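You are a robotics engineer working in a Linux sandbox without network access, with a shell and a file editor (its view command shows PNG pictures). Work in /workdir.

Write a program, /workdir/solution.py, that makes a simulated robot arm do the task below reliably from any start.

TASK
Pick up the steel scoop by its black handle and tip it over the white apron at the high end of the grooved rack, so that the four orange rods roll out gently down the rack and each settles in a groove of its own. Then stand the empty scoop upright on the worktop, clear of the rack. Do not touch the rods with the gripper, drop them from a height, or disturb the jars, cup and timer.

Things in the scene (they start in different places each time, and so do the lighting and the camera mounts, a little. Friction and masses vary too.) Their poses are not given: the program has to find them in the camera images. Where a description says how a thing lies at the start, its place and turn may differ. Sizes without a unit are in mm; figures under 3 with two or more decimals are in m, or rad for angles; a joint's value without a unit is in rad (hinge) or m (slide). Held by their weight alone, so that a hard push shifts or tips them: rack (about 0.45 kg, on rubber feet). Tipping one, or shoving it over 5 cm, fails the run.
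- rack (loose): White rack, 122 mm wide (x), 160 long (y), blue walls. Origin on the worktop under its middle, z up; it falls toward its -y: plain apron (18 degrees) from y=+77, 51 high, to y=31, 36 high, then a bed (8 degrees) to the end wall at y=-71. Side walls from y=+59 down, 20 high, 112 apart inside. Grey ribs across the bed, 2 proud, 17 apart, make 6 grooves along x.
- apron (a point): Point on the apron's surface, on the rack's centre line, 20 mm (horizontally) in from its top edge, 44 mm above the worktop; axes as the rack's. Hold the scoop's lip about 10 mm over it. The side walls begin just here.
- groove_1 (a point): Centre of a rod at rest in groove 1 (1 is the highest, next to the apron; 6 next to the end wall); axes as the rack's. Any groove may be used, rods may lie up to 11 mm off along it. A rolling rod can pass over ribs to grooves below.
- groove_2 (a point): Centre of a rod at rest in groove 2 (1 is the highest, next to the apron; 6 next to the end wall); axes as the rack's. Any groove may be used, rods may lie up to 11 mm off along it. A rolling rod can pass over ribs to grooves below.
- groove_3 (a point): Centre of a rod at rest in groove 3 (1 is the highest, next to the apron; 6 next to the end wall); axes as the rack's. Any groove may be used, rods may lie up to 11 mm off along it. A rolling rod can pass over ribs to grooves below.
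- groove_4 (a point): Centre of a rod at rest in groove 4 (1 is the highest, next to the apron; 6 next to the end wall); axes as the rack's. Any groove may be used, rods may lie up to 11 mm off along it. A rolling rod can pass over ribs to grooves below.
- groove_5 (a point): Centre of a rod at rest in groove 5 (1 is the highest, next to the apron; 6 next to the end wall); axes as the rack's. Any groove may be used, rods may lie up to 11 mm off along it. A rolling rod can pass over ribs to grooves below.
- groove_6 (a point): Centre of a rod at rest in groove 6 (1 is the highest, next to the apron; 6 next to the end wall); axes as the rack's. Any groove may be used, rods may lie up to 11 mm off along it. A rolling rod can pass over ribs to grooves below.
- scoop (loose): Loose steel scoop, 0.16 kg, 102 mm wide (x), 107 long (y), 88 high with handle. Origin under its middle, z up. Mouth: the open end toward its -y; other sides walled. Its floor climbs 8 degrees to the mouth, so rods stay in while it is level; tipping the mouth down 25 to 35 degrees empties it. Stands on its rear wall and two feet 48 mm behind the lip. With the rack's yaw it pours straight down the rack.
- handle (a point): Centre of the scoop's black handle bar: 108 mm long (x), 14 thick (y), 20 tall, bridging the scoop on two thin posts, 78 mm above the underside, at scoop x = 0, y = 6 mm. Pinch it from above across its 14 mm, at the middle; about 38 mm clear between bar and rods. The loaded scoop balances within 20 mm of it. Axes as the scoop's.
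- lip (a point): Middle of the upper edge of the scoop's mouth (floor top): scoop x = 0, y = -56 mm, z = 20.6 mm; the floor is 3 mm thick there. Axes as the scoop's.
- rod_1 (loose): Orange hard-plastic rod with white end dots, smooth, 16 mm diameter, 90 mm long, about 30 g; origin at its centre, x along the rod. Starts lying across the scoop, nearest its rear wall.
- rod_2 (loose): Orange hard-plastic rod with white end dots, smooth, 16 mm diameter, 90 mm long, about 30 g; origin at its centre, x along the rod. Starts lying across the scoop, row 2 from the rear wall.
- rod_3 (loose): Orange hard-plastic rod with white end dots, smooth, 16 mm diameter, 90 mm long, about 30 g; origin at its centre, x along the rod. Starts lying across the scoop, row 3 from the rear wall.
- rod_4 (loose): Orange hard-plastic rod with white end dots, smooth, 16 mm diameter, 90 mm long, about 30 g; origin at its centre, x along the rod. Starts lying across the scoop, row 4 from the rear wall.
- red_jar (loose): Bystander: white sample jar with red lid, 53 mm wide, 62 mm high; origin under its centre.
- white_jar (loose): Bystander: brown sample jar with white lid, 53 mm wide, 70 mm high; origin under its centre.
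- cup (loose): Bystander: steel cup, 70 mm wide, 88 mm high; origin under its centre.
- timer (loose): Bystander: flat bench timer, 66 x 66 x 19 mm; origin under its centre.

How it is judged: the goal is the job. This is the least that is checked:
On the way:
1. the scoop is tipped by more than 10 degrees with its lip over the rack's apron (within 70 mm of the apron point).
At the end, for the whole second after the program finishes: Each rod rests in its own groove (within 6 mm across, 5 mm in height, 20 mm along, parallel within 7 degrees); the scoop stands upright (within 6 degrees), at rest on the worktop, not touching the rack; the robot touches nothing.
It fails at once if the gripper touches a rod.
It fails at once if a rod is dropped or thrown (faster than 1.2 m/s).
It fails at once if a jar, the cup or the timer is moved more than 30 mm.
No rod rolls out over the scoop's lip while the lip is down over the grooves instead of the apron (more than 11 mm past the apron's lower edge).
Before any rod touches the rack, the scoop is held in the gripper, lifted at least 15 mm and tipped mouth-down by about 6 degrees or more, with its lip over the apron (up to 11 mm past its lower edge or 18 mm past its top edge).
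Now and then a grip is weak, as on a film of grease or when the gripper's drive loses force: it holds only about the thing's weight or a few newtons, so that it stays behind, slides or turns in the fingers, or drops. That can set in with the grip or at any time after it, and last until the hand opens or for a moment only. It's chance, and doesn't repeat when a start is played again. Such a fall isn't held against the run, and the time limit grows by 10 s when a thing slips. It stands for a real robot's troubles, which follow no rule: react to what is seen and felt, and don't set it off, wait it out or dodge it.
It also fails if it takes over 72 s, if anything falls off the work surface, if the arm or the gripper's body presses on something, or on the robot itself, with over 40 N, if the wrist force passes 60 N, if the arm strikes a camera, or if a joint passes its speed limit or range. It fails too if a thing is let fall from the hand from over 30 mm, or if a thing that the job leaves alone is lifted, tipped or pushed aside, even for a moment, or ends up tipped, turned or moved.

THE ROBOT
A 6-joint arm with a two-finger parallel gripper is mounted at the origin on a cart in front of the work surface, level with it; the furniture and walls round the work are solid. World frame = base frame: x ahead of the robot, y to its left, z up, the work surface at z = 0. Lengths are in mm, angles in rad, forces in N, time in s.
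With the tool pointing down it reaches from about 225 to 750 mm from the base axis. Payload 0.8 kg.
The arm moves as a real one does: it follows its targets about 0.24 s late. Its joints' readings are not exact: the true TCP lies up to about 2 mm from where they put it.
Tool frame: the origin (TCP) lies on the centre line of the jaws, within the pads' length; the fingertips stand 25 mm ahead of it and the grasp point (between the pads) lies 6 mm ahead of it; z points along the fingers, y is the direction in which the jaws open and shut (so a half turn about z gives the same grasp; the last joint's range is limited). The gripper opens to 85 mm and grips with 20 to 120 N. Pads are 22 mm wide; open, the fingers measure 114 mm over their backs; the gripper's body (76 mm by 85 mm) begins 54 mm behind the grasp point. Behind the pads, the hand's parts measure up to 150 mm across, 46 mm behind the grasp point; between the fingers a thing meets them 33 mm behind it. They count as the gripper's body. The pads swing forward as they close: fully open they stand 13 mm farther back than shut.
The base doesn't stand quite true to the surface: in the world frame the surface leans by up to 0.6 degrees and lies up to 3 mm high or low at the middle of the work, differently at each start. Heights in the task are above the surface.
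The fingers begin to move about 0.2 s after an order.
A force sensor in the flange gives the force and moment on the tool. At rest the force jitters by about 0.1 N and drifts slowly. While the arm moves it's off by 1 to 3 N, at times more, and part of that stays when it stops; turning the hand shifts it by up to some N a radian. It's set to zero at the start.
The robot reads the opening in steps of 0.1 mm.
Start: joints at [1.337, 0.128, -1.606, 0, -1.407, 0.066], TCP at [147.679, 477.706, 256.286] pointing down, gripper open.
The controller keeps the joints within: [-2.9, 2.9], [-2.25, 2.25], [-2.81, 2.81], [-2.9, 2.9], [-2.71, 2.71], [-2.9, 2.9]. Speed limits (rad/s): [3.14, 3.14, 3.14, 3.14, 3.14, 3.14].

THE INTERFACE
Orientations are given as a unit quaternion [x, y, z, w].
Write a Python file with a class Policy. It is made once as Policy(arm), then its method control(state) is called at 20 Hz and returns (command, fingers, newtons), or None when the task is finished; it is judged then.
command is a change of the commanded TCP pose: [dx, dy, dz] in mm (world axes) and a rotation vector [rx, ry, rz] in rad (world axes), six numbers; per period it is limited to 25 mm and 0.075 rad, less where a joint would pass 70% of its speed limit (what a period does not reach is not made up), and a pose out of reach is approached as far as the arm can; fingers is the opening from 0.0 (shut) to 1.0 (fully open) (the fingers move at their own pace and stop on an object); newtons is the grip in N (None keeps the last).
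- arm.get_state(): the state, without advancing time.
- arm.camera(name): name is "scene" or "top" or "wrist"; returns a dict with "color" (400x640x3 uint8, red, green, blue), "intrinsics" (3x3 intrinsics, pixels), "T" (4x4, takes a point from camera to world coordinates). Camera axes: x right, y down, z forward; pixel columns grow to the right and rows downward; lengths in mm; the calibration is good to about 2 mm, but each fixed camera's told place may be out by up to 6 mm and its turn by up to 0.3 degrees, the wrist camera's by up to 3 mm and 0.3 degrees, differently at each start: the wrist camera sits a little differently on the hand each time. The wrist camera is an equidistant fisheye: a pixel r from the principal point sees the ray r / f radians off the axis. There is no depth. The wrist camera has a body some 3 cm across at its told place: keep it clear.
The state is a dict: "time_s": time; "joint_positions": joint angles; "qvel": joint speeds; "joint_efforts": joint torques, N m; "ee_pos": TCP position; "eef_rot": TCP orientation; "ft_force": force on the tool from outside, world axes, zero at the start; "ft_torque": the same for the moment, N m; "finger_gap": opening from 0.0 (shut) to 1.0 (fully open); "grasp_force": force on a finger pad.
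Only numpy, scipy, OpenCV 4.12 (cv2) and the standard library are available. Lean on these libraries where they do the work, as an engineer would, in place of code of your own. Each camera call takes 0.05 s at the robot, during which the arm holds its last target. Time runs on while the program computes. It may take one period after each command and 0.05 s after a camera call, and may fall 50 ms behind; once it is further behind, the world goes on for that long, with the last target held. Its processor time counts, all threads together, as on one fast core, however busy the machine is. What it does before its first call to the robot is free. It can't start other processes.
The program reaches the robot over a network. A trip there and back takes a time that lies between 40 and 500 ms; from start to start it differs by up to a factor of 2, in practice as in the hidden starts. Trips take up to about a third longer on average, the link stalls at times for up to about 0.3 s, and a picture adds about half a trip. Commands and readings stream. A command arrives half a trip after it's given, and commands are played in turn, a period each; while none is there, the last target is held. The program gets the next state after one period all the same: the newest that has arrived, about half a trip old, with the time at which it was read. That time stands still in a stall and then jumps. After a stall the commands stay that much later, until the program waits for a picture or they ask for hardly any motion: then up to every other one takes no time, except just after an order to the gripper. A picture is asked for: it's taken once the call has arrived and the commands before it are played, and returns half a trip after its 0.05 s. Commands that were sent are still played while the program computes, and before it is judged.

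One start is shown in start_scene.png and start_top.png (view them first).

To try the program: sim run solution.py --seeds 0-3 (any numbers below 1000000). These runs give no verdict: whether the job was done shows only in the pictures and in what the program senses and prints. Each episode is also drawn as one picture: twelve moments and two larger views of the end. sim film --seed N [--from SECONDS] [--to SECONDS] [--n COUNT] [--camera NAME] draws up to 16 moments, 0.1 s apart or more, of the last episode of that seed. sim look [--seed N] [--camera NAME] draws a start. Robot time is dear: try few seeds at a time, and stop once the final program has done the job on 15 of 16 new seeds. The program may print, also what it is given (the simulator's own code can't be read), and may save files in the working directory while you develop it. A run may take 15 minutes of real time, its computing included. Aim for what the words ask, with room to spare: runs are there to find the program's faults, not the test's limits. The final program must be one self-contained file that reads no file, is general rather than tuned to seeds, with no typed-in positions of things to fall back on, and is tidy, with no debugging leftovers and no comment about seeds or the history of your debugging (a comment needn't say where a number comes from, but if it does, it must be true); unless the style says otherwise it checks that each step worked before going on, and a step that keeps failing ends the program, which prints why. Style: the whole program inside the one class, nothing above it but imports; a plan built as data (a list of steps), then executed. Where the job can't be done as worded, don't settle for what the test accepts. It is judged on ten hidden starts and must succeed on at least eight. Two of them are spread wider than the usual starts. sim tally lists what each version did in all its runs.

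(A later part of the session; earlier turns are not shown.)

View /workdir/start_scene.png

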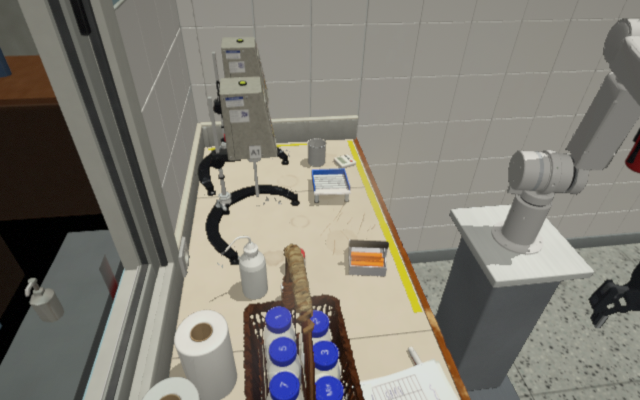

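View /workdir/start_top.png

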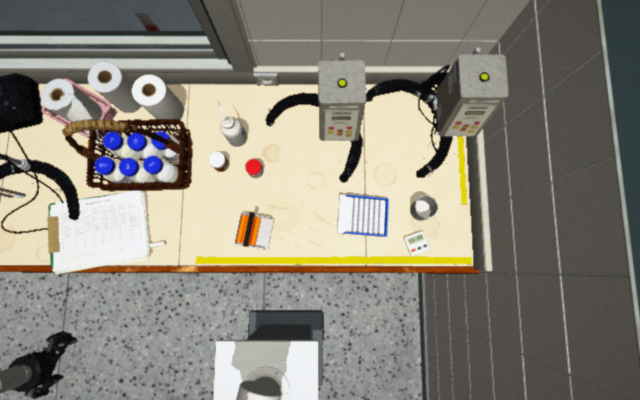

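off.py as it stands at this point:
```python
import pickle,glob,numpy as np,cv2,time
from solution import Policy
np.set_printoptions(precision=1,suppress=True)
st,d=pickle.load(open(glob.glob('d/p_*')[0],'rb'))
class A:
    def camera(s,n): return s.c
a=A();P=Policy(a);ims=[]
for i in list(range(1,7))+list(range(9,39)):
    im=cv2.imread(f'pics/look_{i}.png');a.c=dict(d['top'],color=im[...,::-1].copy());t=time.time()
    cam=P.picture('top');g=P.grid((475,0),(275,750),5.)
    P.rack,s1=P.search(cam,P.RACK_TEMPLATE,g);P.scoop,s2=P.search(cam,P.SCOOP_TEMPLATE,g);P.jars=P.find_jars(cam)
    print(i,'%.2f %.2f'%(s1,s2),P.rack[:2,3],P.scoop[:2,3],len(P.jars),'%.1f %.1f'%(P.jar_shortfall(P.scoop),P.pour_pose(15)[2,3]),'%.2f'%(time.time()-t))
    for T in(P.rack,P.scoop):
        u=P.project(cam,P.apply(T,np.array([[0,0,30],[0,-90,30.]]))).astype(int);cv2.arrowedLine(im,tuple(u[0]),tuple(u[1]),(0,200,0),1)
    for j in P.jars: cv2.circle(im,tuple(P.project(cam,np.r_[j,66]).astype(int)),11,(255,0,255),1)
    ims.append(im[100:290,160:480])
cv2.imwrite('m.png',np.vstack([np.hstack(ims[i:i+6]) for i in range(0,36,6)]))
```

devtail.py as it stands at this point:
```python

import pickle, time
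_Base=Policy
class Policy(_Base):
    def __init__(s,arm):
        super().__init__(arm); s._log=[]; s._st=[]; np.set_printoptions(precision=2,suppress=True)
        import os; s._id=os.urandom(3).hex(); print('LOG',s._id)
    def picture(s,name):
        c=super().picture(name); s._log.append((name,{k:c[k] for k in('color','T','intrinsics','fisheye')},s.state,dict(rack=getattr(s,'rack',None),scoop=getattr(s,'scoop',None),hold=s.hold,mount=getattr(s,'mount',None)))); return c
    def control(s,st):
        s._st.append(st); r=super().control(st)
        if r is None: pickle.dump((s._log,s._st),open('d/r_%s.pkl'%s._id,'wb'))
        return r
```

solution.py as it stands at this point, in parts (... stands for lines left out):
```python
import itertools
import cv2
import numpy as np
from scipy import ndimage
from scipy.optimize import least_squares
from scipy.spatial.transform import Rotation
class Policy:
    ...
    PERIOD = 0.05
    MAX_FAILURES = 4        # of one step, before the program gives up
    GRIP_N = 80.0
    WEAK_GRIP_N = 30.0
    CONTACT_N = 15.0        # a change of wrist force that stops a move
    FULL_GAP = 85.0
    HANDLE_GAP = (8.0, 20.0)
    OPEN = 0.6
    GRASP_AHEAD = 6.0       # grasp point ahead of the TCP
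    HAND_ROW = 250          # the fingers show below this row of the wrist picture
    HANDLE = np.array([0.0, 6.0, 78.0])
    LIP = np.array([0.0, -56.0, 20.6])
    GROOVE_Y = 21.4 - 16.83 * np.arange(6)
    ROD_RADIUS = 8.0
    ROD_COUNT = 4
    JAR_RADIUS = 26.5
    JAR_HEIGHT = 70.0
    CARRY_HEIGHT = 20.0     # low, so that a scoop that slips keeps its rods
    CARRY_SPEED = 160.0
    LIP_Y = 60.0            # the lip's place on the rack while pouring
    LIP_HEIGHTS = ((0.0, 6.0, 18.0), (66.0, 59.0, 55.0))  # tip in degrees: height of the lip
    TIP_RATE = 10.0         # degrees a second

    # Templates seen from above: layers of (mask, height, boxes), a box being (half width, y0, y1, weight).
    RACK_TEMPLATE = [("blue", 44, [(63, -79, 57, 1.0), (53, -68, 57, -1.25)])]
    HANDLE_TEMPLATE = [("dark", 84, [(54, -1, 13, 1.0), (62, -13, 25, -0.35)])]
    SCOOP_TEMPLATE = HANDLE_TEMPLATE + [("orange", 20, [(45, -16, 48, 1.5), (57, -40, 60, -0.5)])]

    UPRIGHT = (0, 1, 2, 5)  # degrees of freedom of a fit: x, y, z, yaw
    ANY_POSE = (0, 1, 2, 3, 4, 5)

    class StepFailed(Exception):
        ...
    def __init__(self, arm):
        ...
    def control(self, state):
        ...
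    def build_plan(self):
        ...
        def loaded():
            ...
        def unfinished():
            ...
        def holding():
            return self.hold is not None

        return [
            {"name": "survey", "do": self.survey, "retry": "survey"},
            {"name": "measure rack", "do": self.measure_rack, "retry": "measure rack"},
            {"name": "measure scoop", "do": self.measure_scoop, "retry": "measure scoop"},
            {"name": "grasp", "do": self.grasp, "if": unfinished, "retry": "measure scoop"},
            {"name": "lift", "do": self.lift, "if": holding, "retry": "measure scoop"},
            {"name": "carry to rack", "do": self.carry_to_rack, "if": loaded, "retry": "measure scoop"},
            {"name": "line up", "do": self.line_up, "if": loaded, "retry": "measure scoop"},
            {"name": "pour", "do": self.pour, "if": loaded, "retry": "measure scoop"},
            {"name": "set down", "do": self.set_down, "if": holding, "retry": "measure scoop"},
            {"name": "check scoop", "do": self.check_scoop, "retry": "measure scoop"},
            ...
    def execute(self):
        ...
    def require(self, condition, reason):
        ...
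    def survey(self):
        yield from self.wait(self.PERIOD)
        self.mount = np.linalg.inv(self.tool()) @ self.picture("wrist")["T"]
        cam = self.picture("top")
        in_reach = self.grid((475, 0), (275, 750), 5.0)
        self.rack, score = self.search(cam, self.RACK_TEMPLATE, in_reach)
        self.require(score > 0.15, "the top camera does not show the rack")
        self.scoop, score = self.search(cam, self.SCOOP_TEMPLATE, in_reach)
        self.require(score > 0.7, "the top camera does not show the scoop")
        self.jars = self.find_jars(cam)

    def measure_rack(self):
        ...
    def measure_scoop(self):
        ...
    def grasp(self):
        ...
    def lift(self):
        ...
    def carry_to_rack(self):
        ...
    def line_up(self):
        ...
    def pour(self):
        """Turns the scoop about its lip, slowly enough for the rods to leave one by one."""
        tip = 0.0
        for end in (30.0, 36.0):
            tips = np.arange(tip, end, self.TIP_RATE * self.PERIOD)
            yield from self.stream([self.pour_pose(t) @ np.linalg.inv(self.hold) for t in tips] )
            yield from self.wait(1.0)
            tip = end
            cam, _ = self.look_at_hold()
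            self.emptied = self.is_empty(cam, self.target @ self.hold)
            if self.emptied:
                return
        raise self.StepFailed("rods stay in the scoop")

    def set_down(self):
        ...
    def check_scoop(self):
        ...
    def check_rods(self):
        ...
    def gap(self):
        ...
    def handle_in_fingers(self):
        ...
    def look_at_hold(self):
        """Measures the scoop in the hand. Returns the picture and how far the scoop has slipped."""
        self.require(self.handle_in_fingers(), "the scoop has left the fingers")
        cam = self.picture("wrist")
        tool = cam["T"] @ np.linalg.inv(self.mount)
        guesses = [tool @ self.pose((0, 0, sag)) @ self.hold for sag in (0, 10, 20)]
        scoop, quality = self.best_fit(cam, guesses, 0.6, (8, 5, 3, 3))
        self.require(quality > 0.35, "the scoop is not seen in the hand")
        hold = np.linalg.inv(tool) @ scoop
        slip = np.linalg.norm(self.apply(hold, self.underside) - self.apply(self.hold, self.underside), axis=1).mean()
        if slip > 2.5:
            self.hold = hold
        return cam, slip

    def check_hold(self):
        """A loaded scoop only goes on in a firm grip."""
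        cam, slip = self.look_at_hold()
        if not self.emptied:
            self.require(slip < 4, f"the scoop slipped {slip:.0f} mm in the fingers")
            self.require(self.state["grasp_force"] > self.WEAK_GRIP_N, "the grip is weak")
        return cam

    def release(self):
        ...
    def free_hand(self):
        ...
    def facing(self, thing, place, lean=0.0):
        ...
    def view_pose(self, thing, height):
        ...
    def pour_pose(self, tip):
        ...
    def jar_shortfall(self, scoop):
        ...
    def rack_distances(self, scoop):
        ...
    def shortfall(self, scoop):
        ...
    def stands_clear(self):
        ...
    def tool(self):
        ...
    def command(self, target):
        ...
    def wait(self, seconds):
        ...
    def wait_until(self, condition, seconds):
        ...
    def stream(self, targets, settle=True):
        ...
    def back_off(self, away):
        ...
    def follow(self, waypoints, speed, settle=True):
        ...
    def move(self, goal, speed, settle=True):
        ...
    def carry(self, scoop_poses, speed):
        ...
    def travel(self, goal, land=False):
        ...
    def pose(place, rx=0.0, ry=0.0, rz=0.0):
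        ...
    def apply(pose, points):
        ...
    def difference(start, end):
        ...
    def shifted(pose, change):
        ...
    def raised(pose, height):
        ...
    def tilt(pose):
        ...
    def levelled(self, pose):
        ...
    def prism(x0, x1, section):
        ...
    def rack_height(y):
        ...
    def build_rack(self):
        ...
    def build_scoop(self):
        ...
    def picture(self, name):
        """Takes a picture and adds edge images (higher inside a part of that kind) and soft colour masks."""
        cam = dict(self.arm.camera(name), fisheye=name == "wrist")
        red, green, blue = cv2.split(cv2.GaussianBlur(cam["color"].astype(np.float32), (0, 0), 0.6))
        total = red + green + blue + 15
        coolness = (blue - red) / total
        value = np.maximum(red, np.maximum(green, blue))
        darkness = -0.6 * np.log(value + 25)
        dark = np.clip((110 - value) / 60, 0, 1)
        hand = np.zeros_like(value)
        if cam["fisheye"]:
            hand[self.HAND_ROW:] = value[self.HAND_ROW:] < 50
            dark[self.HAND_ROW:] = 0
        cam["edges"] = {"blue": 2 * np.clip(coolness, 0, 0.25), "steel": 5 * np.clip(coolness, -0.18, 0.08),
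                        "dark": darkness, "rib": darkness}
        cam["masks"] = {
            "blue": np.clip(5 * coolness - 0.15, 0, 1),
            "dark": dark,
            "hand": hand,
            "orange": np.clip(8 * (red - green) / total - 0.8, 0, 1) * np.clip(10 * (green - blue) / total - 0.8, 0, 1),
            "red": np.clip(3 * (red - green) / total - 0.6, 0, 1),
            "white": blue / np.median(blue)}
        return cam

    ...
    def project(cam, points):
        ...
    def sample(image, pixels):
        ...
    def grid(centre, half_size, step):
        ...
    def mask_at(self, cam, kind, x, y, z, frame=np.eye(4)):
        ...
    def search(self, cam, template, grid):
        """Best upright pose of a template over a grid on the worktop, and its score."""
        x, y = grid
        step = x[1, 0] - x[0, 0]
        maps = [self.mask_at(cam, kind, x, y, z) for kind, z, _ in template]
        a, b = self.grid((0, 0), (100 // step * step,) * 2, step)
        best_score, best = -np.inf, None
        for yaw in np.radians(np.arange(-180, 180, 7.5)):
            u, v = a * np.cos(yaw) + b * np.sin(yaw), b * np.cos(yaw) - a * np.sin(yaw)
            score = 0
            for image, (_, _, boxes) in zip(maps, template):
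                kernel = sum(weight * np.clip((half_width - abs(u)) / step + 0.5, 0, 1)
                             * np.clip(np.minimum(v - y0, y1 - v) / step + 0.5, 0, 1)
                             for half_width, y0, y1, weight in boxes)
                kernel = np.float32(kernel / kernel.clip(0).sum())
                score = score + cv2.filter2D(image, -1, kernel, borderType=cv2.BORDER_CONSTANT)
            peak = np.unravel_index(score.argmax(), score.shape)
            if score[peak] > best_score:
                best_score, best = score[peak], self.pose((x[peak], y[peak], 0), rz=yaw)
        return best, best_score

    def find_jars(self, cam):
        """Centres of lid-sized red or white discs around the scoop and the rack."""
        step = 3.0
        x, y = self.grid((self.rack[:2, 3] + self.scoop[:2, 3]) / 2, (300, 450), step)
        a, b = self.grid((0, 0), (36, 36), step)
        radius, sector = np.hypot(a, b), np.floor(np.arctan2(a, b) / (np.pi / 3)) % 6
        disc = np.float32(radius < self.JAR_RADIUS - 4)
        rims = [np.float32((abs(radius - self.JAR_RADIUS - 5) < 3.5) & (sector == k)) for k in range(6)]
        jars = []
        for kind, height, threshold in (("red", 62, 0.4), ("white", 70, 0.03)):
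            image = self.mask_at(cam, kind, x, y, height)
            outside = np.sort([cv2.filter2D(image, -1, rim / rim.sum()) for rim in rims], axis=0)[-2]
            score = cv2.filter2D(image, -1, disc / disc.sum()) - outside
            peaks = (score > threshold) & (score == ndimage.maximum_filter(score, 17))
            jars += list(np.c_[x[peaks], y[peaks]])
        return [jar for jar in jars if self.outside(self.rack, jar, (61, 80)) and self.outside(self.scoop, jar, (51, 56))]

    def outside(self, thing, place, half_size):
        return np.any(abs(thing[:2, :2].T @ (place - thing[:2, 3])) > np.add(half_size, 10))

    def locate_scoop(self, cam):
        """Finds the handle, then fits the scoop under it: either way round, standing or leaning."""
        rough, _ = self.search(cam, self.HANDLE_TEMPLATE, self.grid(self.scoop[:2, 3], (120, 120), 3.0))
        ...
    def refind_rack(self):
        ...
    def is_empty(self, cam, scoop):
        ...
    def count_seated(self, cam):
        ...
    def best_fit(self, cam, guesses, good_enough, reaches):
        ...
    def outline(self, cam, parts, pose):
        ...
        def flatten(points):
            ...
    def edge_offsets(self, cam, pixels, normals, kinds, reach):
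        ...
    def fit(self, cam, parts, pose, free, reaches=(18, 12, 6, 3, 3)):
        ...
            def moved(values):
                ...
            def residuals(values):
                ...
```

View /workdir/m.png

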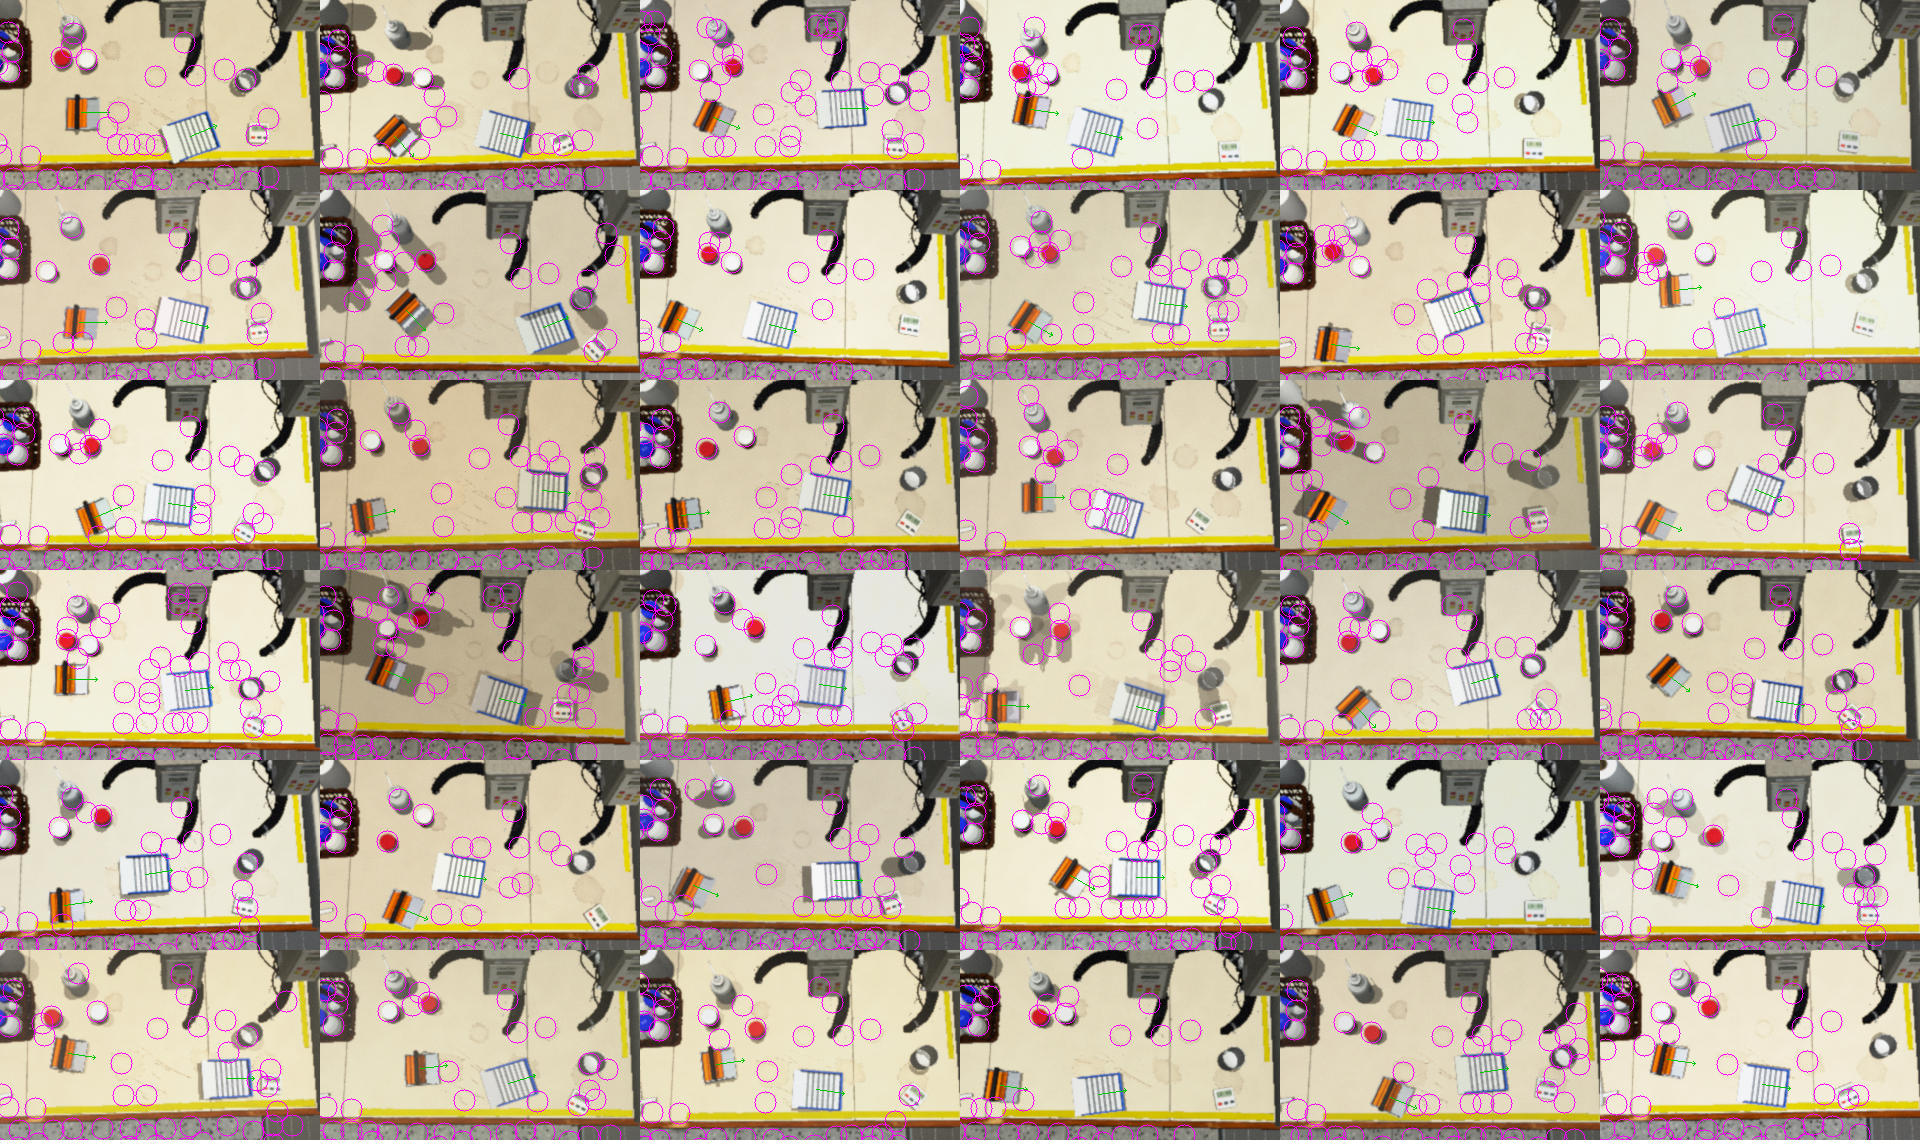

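```bash
cd /workdir; python3 - <<'E'
s=open('solution.py').read()
a=s.index('    def find_jars'); b=s.index('    def outside')
s=s[:a]+'''    def find_jars(self, cam):
        """Centres of lid-sized red or white patches around the scoop and the rack."""
        x, y = self.grid((self.rack[:2, 3] + self.scoop[:2, 3]) / 2, (300, 450), 3.0)
        disc = cv2.getStructuringElement(cv2.MORPH_ELLIPSE, (11, 11))
        jars = []
        for kind, height in (("red", 62), ("white", 70)):
            cores = cv2.erode(np.uint8(self.mask_at(cam, kind, x, y, height) > 0.5), disc)
            labels, count = ndimage.label(cores)
            jars += [np.array([x[labels == k].mean(), y[labels == k].mean()]) for k in range(1, count + 1)]
        return [jar for jar in jars if self.outside(self.rack, jar, (61, 80)) and self.outside(self.scoop, jar, (51, 56))]

'''+s[b:]
a=s.index('        dark = np.clip((110'); b=s.index('        return cam\n\n    @staticmethod\n    def project')
s=s[:a]+'''        # The worktop, the largest bright thing in view, is the reference for brightness and tint.
        worktop = value > np.percentile(value[::4, ::4], 75)
        brightness = value / np.median(value[worktop])
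        tint = coolness - np.median(coolness[worktop])
        dark = np.clip((0.6 - brightness) / 0.25, 0, 1)
        hand = np.zeros_like(value)
        if cam["fisheye"]:
            hand[self.HAND_ROW:] = value[self.HAND_ROW:] < 50
            dark[self.HAND_ROW:] = 0
        cam["edges"] = {"blue": 2 * np.clip(coolness, 0, 0.25), "steel": 5 * np.clip(tint, -0.08, 0.15),
                        "dark": darkness, "rib": darkness}
        cam["masks"] = {
            "blue": np.clip(10 * (blue - np.maximum(red, green)) / total - 0.1, 0, 1),
            "dark": dark,
            "hand": hand,
            "orange": np.clip(10 * (red - green) / total - 0.7, 0, 1) * np.clip(12 * (green - blue) / total - 0.8, 0, 1),
            "red": np.clip(4 * (red - green) / total - 0.5, 0, 1),
            "white": np.float32((tint > 0.008) & (brightness > 0.85))}
'''+s[b:]
s=s.replace('''RACK_TEMPLATE = [("blue", 44, [(63, -79, 57, 1.0), (53, -68, 57, -1.25)])]''','''RACK_TEMPLATE = [("blue", 44, [(64, -81, 57, 1.3), (52, -67, 57, -1.5), (78, -95, 75, -0.3)]),
                     ("dark", 35, [(50, -65, 75, -1.0)])]''')
s=s.replace("kernel / kernel.clip(0).sum()","kernel / (kernel.clip(0).sum() or abs(kernel).sum())")
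open('solution.py','w').write(s)
s=open('off.py').read()
s=s.replace("    print(i,","""    c2=dict(cam,masks={k:v.copy() for k,v in cam['masks'].items()})
    for T in(P.rack,P.scoop):
        for k in('blue','orange'):cv2.circle(c2['masks'][k],tuple(P.project(cam,T[:3,3]).astype(int)),40,0,-1)
    print('%.2f %.2f'%(P.search(c2,P.RACK_TEMPLATE,g)[1],P.search(c2,P.SCOOP_TEMPLATE,g)[1]),i,""")
open('off.py','w').write(s)
E
OMP_NUM_THREADS=1 python3 off.py
```

View /workdir/m.png

```text
0.02 0.87 1 0.50 1.62 [ 490. -235.] [565. 115.] 3 0.0 50.6 2.62
0.02 0.78 2 0.56 1.47 [ 500. -205.] [495. 135.] 7 76.0 50.6 2.24
0.02 0.81 3 0.58 1.45 [ 580. -265.] [550. 140.] 10 0.0 50.6 2.74
0.04 0.86 4 0.61 1.49 [505. -55.] [575. 150.] 9 0.0 50.6 2.56
0.05 0.85 5 0.57 1.53 [545. -30.] [530. 145.] 16 0.0 50.6 2.56
0.00 0.76 6 0.57 1.37 [520. -50.] [585. 150.] 13 0.0 50.6 2.48
0.02 0.69 9 0.50 1.34 [ 510. -205.] [500. 120.] 7 0.0 50.6 3.05
0.04 0.85 10 0.70 1.58 [ 485. -340.] [540. 100.] 3 0.0 50.6 2.65
0.06 0.89 11 0.52 1.56 [495. -40.] [510. 255.] 14 0.0 50.6 2.40
0.01 0.83 12 0.56 1.45 [ 565. -265.] [505. 155.] 6 0.0 50.6 2.34
0.03 0.89 13 0.68 1.57 [ 530. -180.] [430. 205.] 13 0.0 50.6 2.58
0.00 0.72 14 0.50 1.36 [470. -70.] [605. 140.] 13 0.0 50.6 2.66
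0.03 0.90 15 0.65 1.62 [ 530. -165.] [485.  70.] 10 0.0 50.6 2.68
0.00 0.83 16 0.52 1.35 [ 575. -340.] [485. 220.] 3 0.0 50.6 2.34
0.01 0.84 17 0.61 1.54 [ 560. -215.] [490. 240.] 10 0.0 50.6 2.54
0.02 0.83 18 0.44 1.36 [ 500. -120.] [550. 130.] 10 0.0 50.6 2.99
0.02 0.85 19 0.69 1.58 [ 505. -205.] [510. 230.] 9 0.0 50.6 3.02
0.01 0.77 20 0.55 1.37 [ 575. -125.] [480. 195.] 7 0.0 62.8 2.45
0.04 0.87 21 0.63 1.57 [ 540. -220.] [575. 155.] 12 0.0 50.6 2.40
0.01 0.83 22 0.62 1.53 [ 515. -195.] [605. 170.] 6 0.0 50.6 2.39
0.06 0.86 23 0.62 1.56 [ 560. -200.] [500. 100.] 6 0.0 50.6 2.48
0.02 0.81 24 0.52 1.37 [ 490. -190.] [485. 240.] 9 0.0 50.6 2.46
0.01 0.86 25 0.59 1.54 [ 565. -240.] [485. 130.] 6 0.0 50.6 2.33
0.04 0.81 26 0.63 1.45 [ 505. -190.] [595. 160.] 4 0.0 50.6 2.50
0.02 0.91 27 0.65 1.58 [560. -90.] [460. 165.] 8 0.0 50.6 2.79
0.02 0.88 28 0.51 1.60 [555. -70.] [450. 110.] 6 0.0 50.6 3.10
0.02 0.81 29 0.71 1.43 [ 540. -250.] [525. 205.] 8 0.0 50.6 3.17
0.04 0.84 30 0.69 1.49 [ 550. -185.] [555.  20.] 5 0.0 50.6 2.45
0.04 0.85 31 0.60 1.54 [ 455. -100.] [465. 225.] 11 0.0 50.6 2.55
0.02 0.87 32 0.64 1.60 [ 470. -255.] [545. 145.] 9 0.0 50.6 2.32
0.00 0.83 33 0.55 1.45 [ 515. -350.] [595. 160.] 3 0.0 78.1 2.47
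0.00 0.66 34 0.52 1.10 [ 500. -225.] [545.  55.] 4 0.0 50.6 2.56
0.01 0.83 35 0.52 1.50 [ 480. -190.] [560. 130.] 7 0.0 50.6 2.43
0.03 0.86 36 0.54 1.59 [465. -70.] [490. 245.] 8 0.0 50.6 2.78
0.00 0.82 37 0.56 1.51 [ 535. -270.] [455.  20.] 3 0.0 50.6 2.45
0.04 0.85 38 0.57 1.57 [ 495. -145.] [575. 160.] 8 0.0 50.6 2.51
```

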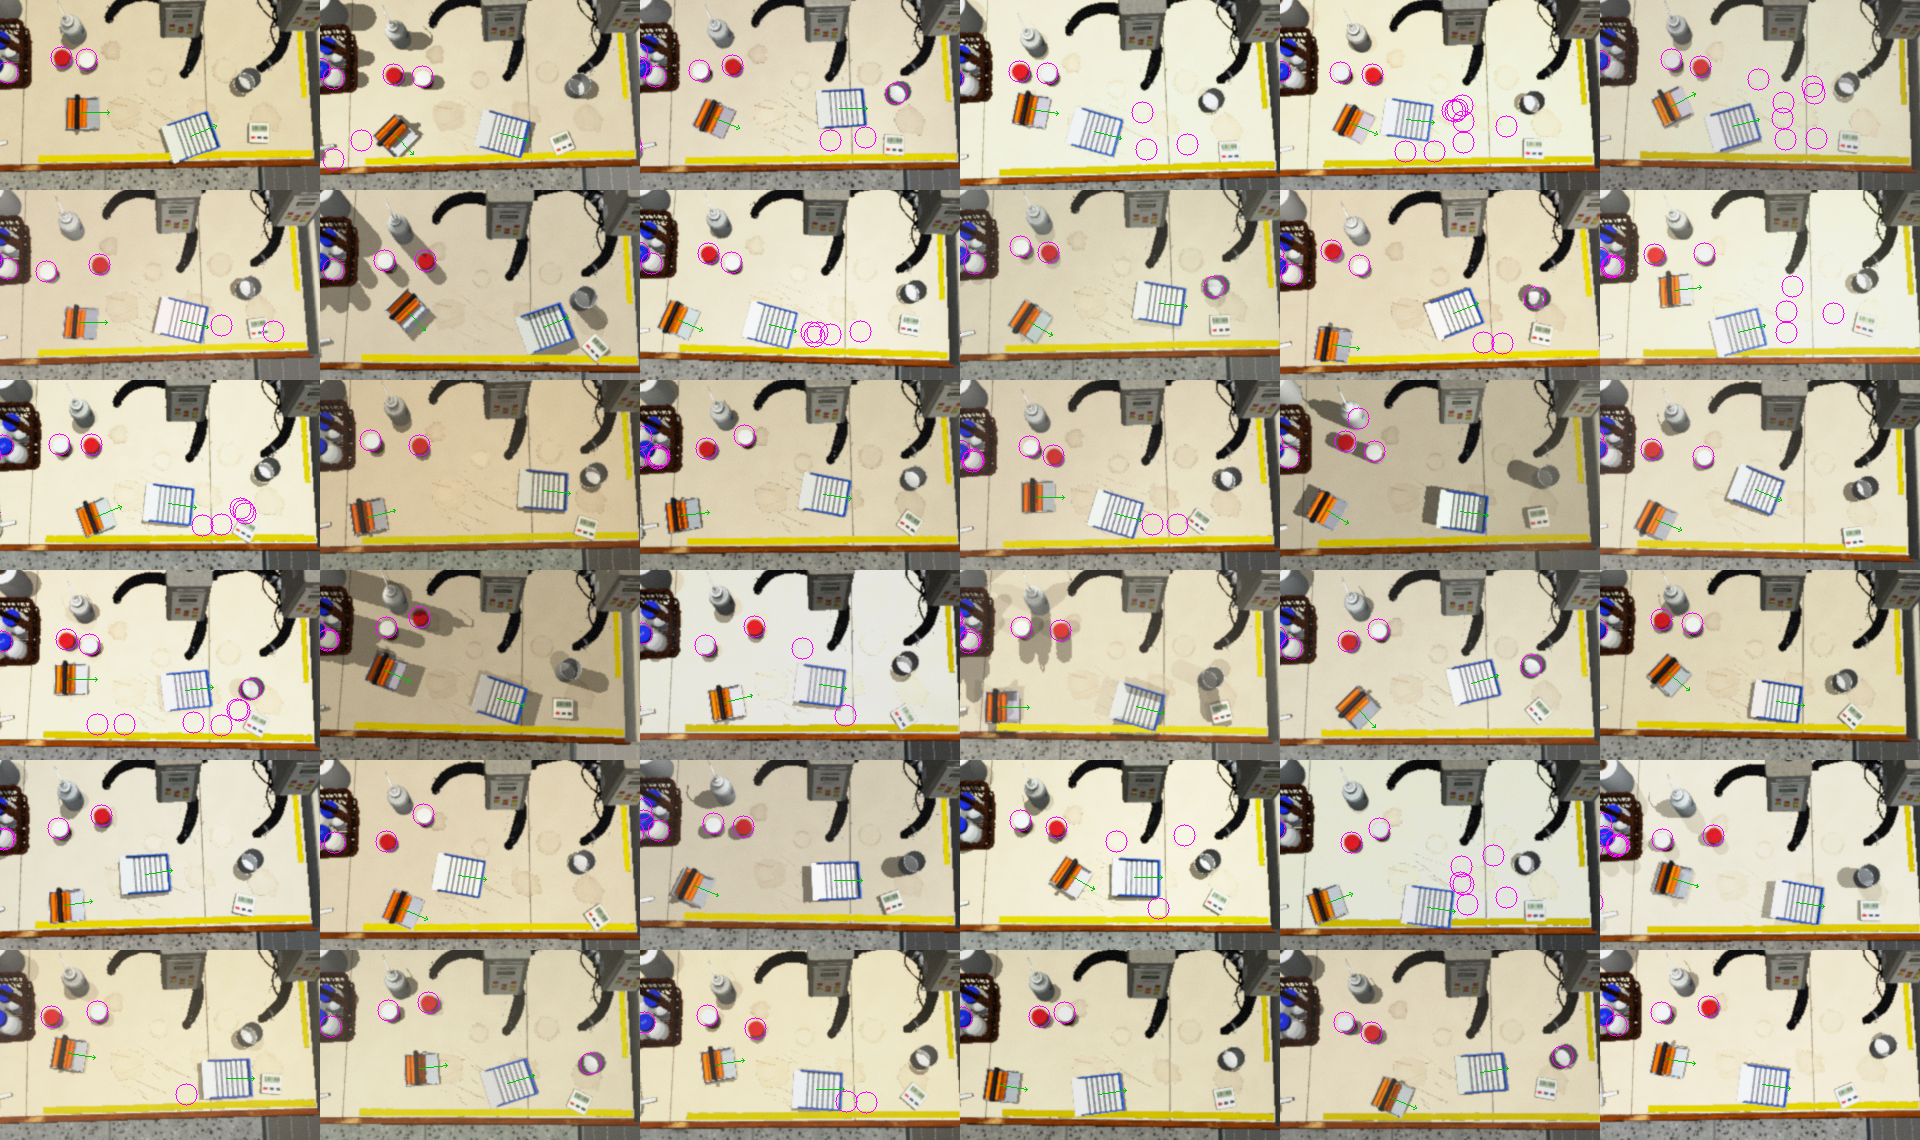

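```bash
cd /workdir; python3 - <<'E'
s=open('solution.py').read()
a=s.index('        disc = cv2.getStructuringElement'); b=s.index('        return [jar for jar')
s=s[:a]+'''        radius = np.hypot(*self.grid((0, 0), (42, 42), 3.0))
        disc, ring = np.uint8(radius < 18), np.float32(abs(radius - 37) < 5)
        jars = []
        for kind, height in (("red", 62), ("white", 70)):
            mask = self.mask_at(cam, kind, x, y, height)
            centres = (cv2.erode(mask, disc) > 0.5) & (cv2.filter2D(mask, -1, ring / ring.sum()) < 0.2)
            labels, count = ndimage.label(centres)
            jars += [np.array([x[labels == k].mean(), y[labels == k].mean()]) for k in range(1, count + 1)]
'''+s[b:]
s=s.replace("score > 0.7,","score > 0.9,").replace("for t in tips] )","for t in tips])")
open('solution.py','w').write(s)
E
sed -i "s/'%.2f %.2f'%(P.search(c2.*\[1\]),i,/i,/" off.py; OMP_NUM_THREADS=1 python3 off.py | awk '{print $1,$(NF-3),$(NF-2),$(NF-1)}' | paste - - - -
cat > devtail.py <<'E'

import pickle, os
_Base=Policy
class Policy(_Base):
    def __init__(s,arm):
        super().__init__(arm); s._log=[]; s._st=[]; np.set_printoptions(precision=1,suppress=True)
        s._id=os.urandom(3).hex(); print('LOG',s._id); s._step=''; s._t0=0; s._m=[]
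        for st in s.plan: st['do']=s._wrap(st['name'],st['do'])
    def _wrap(s,n,f):
        def g():
            s._step=n; s._t0=s.state['time_s']; s._m.append('%s@%.1f'%(n,s._t0)); yield from f()
        return g
    def picture(s,name):
        c=super().picture(name); s._log.append((name,{k:c[k] for k in('color','T','intrinsics','fisheye')},s.state,dict(rack=s.rack,scoop=s.scoop,hold=s.hold,mount=s.mount,step=s._step))); return c
    def best_fit(s,*a):
        r=super().best_fit(*a); s._m.append('q%.2f'%r[1]); return r
    def look_at_hold(s):
        r=super().look_at_hold(); s._m.append('slip%.1f'%r[1]); return r
    def fit(s,cam,parts,*a):
        r=super().fit(cam,parts,*a)
        if parts is s.rack_model: s._m.append('R%.2f%s'%(r[1],r[0][:3,3]))
        return r
    def count_seated(s,c):
        s._seat=c; return super().count_seated(c)
    def inject(s,r): return r
    def control(s,st):
        s._st.append(dict(st,step=s._step)); r=super().control(st)
        if r is None: print(' '.join(s._m)); pickle.dump((s._log,s._st),open('d/r_%s.pkl'%s._id,'wb')); return r
        return s.inject(r)
E
cat > last.py <<'E'
import pickle,numpy as np,cv2,sys,re
t=open(sys.argv[1]).read();ims=[]
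for seed,f in re.findall(r'seed (\d+): .*?LOG (\w+)',t,re.S):
    try:L,_=pickle.load(open('d/r_%s.pkl'%f,'rb'))
    except: continue
    a=[l for l in L if l[3]['step']=='check scoop'];b=L[-1]
    im=np.hstack([(a[-1] if a else b)[1]['color'][30:290,200:440,::-1],b[1]['color'][30:290,160:480,::-1]]).copy();cv2.putText(im,seed+' '+f,(5,20),0,.6,(0,0,255),2);ims.append(im)
while len(ims)%3: ims.append(ims[-1]*0)
cv2.imwrite('m2.png',np.vstack([np.hstack(ims[i:i+3]) for i in range(0,len(ims),3)]))
E
cat solution.py devtail.py > dev.py; sim run dev.py --seeds 14-21 > o.txt; grep -v drawn o.txt; python3 last.py o.txt
```

View /workdir/m.png

View /workdir/m2.png

```text
1 4 0.0 50.6	2 2 0.0 50.6	3 4 0.0 50.6	4 3 0.0 50.6
5 5 0.0 50.6	6 6 0.0 50.6	9 5 0.0 50.6	10 3 0.0 50.6
11 6 0.0 50.6	12 4 0.0 50.6	13 5 0.0 50.6	14 4 0.0 50.6
15 2 0.0 50.6	16 2 0.0 50.6	17 3 0.0 50.6	18 3 0.0 50.6
19 2 0.0 50.6	20 3 0.0 62.8	21 4 0.0 50.6	22 2 0.0 50.6
23 5 0.0 50.6	24 3 0.0 50.6	25 4 0.0 50.6	26 2 0.0 50.6
27 3 0.0 50.6	28 2 0.0 50.6	29 4 0.0 50.6	30 3 0.0 50.6
31 4 0.0 50.6	32 2 0.0 50.6	33 2 0.0 50.6	34 4 0.0 50.6
35 3 0.0 50.6	36 5 0.0 50.6	37 3 0.0 50.6	38 3 0.0 50.6
seed 14: ran (28.2 s, 0.32 s of it while the program computed)
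  peaks (forces smoothed over 0.04 s; joint_speed as a share of its limit): {'wrist_N': 4.86, 'joint_speed': 0.49}
  printed:
    LOG 3c9a90
    Done: each rod lies in its own groove and the scoop stands clear of the rack.
    survey@0.0 measure rack@0.0 R0.99[ 530.8 -194.     2.1] measure scoop@3.6 q0.98 grasp@5.9 q0.88 slip1.4 lift@8.3 q0.90 slip1.4 carry to rack@9.2 q0.88 slip1.5 line up@12.1 q0.65 slip2.2 R0.97[ 531.  -193.5    1.8] pour@13.1 q0.66 slip1.7 set down@17.6 q0.90 slip1.8 check scoop@23.5 q0.99 check rods@24.4 R0.67[ 530.6 -194.1    2.2]
seed 15: ran (33.03 s, 0.39 s of it while the program computed)
  peaks (forces smoothed over 0.04 s; joint_speed as a share of its limit): {'wrist_N': 4.4, 'joint_speed': 0.41}
  printed:
    LOG 04b548
    8.6 s: 'lift' failed: the scoop slipped 5 mm in the fingers
    Done: each rod lies in its own groove and the scoop stands clear of the rack.
    survey@0.0 measure rack@0.0 R0.96[458.3 -72.4   1.1] measure scoop@3.2 q0.99 grasp@5.0 q0.94 slip2.2 lift@7.7 q0.91 slip5.4 q0.91 slip0.1 measure scoop@12.1 q1.00 grasp@13.1 q0.94 slip2.2 lift@15.5 q0.91 slip2.0 carry to rack@16.4 q0.70 slip1.7 line up@18.4 q0.59 slip2.0 R0.91[458.9 -72.6   0. ] pour@19.5 q0.50 slip1.6 set down@24.1 q0.93 slip2.0 check scoop@28.8 q1.00 check rods@29.8 R0.62[458.3 -72.6   1.3]
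seed 16: ran (25.51 s, 0.29 s of it while the program computed)
  peaks (forces smoothed over 0.04 s; joint_speed as a share of its limit): {'wrist_N': 7.43, 'joint_speed': 0.38}
  printed:
    LOG 05e84b
    Done: each rod lies in its own groove and the scoop stands clear of the rack.
    survey@0.0 measure rack@0.0 R0.99[ 505.  -170.8    6.3] measure scoop@3.8 q0.98 grasp@5.5 q0.95 slip0.9 lift@8.1 q0.93 slip0.9 carry to rack@9.1 q0.94 slip0.9 line up@10.6 q0.67 slip2.3 R0.96[ 505.7 -170.5    6.9] pour@11.7 q0.69 slip1.2 set down@16.3 q0.92 slip1.3 check scoop@20.9 q0.97 check rods@21.9 R0.62[ 504.9 -171.     6.3]
seed 17: ran (38.83 s, 0.24 s of it while the program computed)
  peaks (forces smoothed over 0.04 s; joint_speed as a share of its limit): {'wrist_N': 7.38, 'joint_speed': 0.43}
  printed:
    LOG 2dda71
    10.3 s: 'lift' failed: the scoop slipped 19 mm in the fingers
    Done: each rod lies in its own groove and the scoop stands clear of the rack.
    survey@0.0 measure rack@0.0 R0.97[ 546.6 -346.4    3.3] measure scoop@4.0 q0.99 grasp@6.9 q0.96 slip0.8 lift@9.4 q0.99 slip19.1 measure scoop@11.7 q1.00 grasp@12.7 q0.96 slip0.7 lift@15.1 q0.95 slip0.7 carry to rack@16.1 q0.95 slip0.8 line up@20.5 q0.92 slip0.9 R0.95[ 547.1 -346.5    2.7] pour@21.5 q0.76 slip1.2 set down@26.1 q0.96 slip1.2 check scoop@33.6 q1.00 check rods@34.6 R0.66[ 546.7 -346.5    3.5]
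seed 18: ran (30.86 s, 0.38 s of it while the program computed)
  peaks (forces smoothed over 0.04 s; joint_speed as a share of its limit): {'wrist_N': 4.43, 'joint_speed': 0.39}
  printed:
    LOG 6d7efa
    Done: each rod lies in its own groove and the scoop stands clear of the rack.
    survey@0.0 measure rack@0.0 R0.97[ 542.8 -220.1    4.8] measure scoop@4.0 q0.99 grasp@6.6 q0.96 slip1.3 lift@9.0 q0.95 slip1.3 carry to rack@10.1 q0.94 slip1.6 line up@13.6 q0.87 slip1.7 R0.97[ 543.2 -220.1    4.7] pour@14.7 q0.87 slip1.6 set down@19.2 q0.94 slip1.7 check scoop@25.8 q0.99 check rods@26.8 R0.66[ 542.7 -220.     5.1]
seed 19: ran (29.51 s, 0.38 s of it while the program computed)
  peaks (forces smoothed over 0.04 s; joint_speed as a share of its limit): {'wrist_N': 4.93, 'joint_speed': 0.31}
  printed:
    LOG 4f9393
    24.0 s: 'check rods' failed: 3 of 4 rods lie in a groove
    25.0 s: 'check rods' failed: 3 of 4 rods lie in a groove
    26.4 s: 'check rods' failed: 3 of 4 rods lie in a groove
    27.5 s: 'check rods' failed: 3 of 4 rods lie in a groove
    Giving up: 'check rods' keeps failing: 3 of 4 rods lie in a groove
    survey@0.0 measure rack@0.0 R0.94[ 486.8 -137.5    0.6] measure scoop@4.1 q0.98 grasp@5.9 q0.90 slip1.1 lift@8.3 q0.91 slip0.8 carry to rack@9.3 q0.90 slip0.7 line up@11.0 q0.66 slip0.8 R0.96[ 486.9 -137.4    0.6] pour@12.0 q0.67 slip1.0 set down@16.7 q0.91 slip0.6 check scoop@21.4 q0.97 check rods@22.4 R0.71[ 486.8 -137.6    0.8] check rods@24.7 R0.70[ 486.8 -137.5    0.8] check rods@25.9 R0.70[ 486.8 -137.6    0.8] check rods@27.0 R0.70[ 486.8 -137.5    0.8]
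seed 20: ran (51.87 s, 0.36 s of it while the program computed)
  peaks (forces smoothed over 0.04 s; joint_speed as a share of its limit): {'wrist_N': 6.03, 'joint_speed': 0.43}
  printed:
    LOG 6c6957
    14.4 s: 'line up' failed: the scoop slipped 4 mm in the fingers
    25.2 s: 'lift' failed: the scoop slipped 24 mm in the fingers
    Done: each rod lies in its own groove and the scoop stands clear of the rack.
    survey@0.0 measure rack@0.0 R0.94[ 487.5 -233.8    3.9] measure scoop@3.9 q1.00 grasp@6.4 q0.91 slip1.6 lift@9.0 q0.92 slip1.6 carry to rack@10.1 q0.92 slip1.9 line up@13.3 q0.67 slip4.4 q0.90 slip3.8 measure scoop@20.6 q1.00 grasp@21.5 q0.92 slip1.6 lift@24.1 q0.92 slip23.6 measure scoop@26.7 q1.00 grasp@27.7 q0.90 slip1.6 lift@30.2 q0.91 slip1.6 carry to rack@31.3 q0.90 slip3.8 line up@34.6 q0.67 slip3.0 R0.93[ 488.4 -233.6    3.4] pour@35.8 q0.68 slip2.5 set down@40.3 q0.92 slip1.2 check scoop@46.8 q0.99 check rods@47.7 R0.66[ 487.5 -233.9    4. ]
seed 21: ran (27.88 s, 0.44 s of it while the program computed)
  peaks (forces smoothed over 0.04 s; joint_speed as a share of its limit): {'wrist_N': 6.07, 'joint_speed': 0.33}
  printed:
    LOG d4176e
    Done: each rod lies in its own groove and the scoop stands clear of the rack.
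    survey@0.0 measure rack@0.0 R0.97[ 581.4 -152.4    5.2] measure scoop@4.1 q0.99 grasp@6.1 q0.94 slip1.7 lift@8.6 q0.94 slip1.7 carry to rack@9.6 q0.73 slip1.7 line up@12.3 q0.55 slip2.2 R0.94[ 582.5 -152.     5.9] pour@13.3 q0.55 slip2.3 set down@17.9 q0.93 slip2.1 check scoop@23.4 q1.00 check rods@24.2 R0.66[ 581.5 -152.5    5.1]
8 run
```

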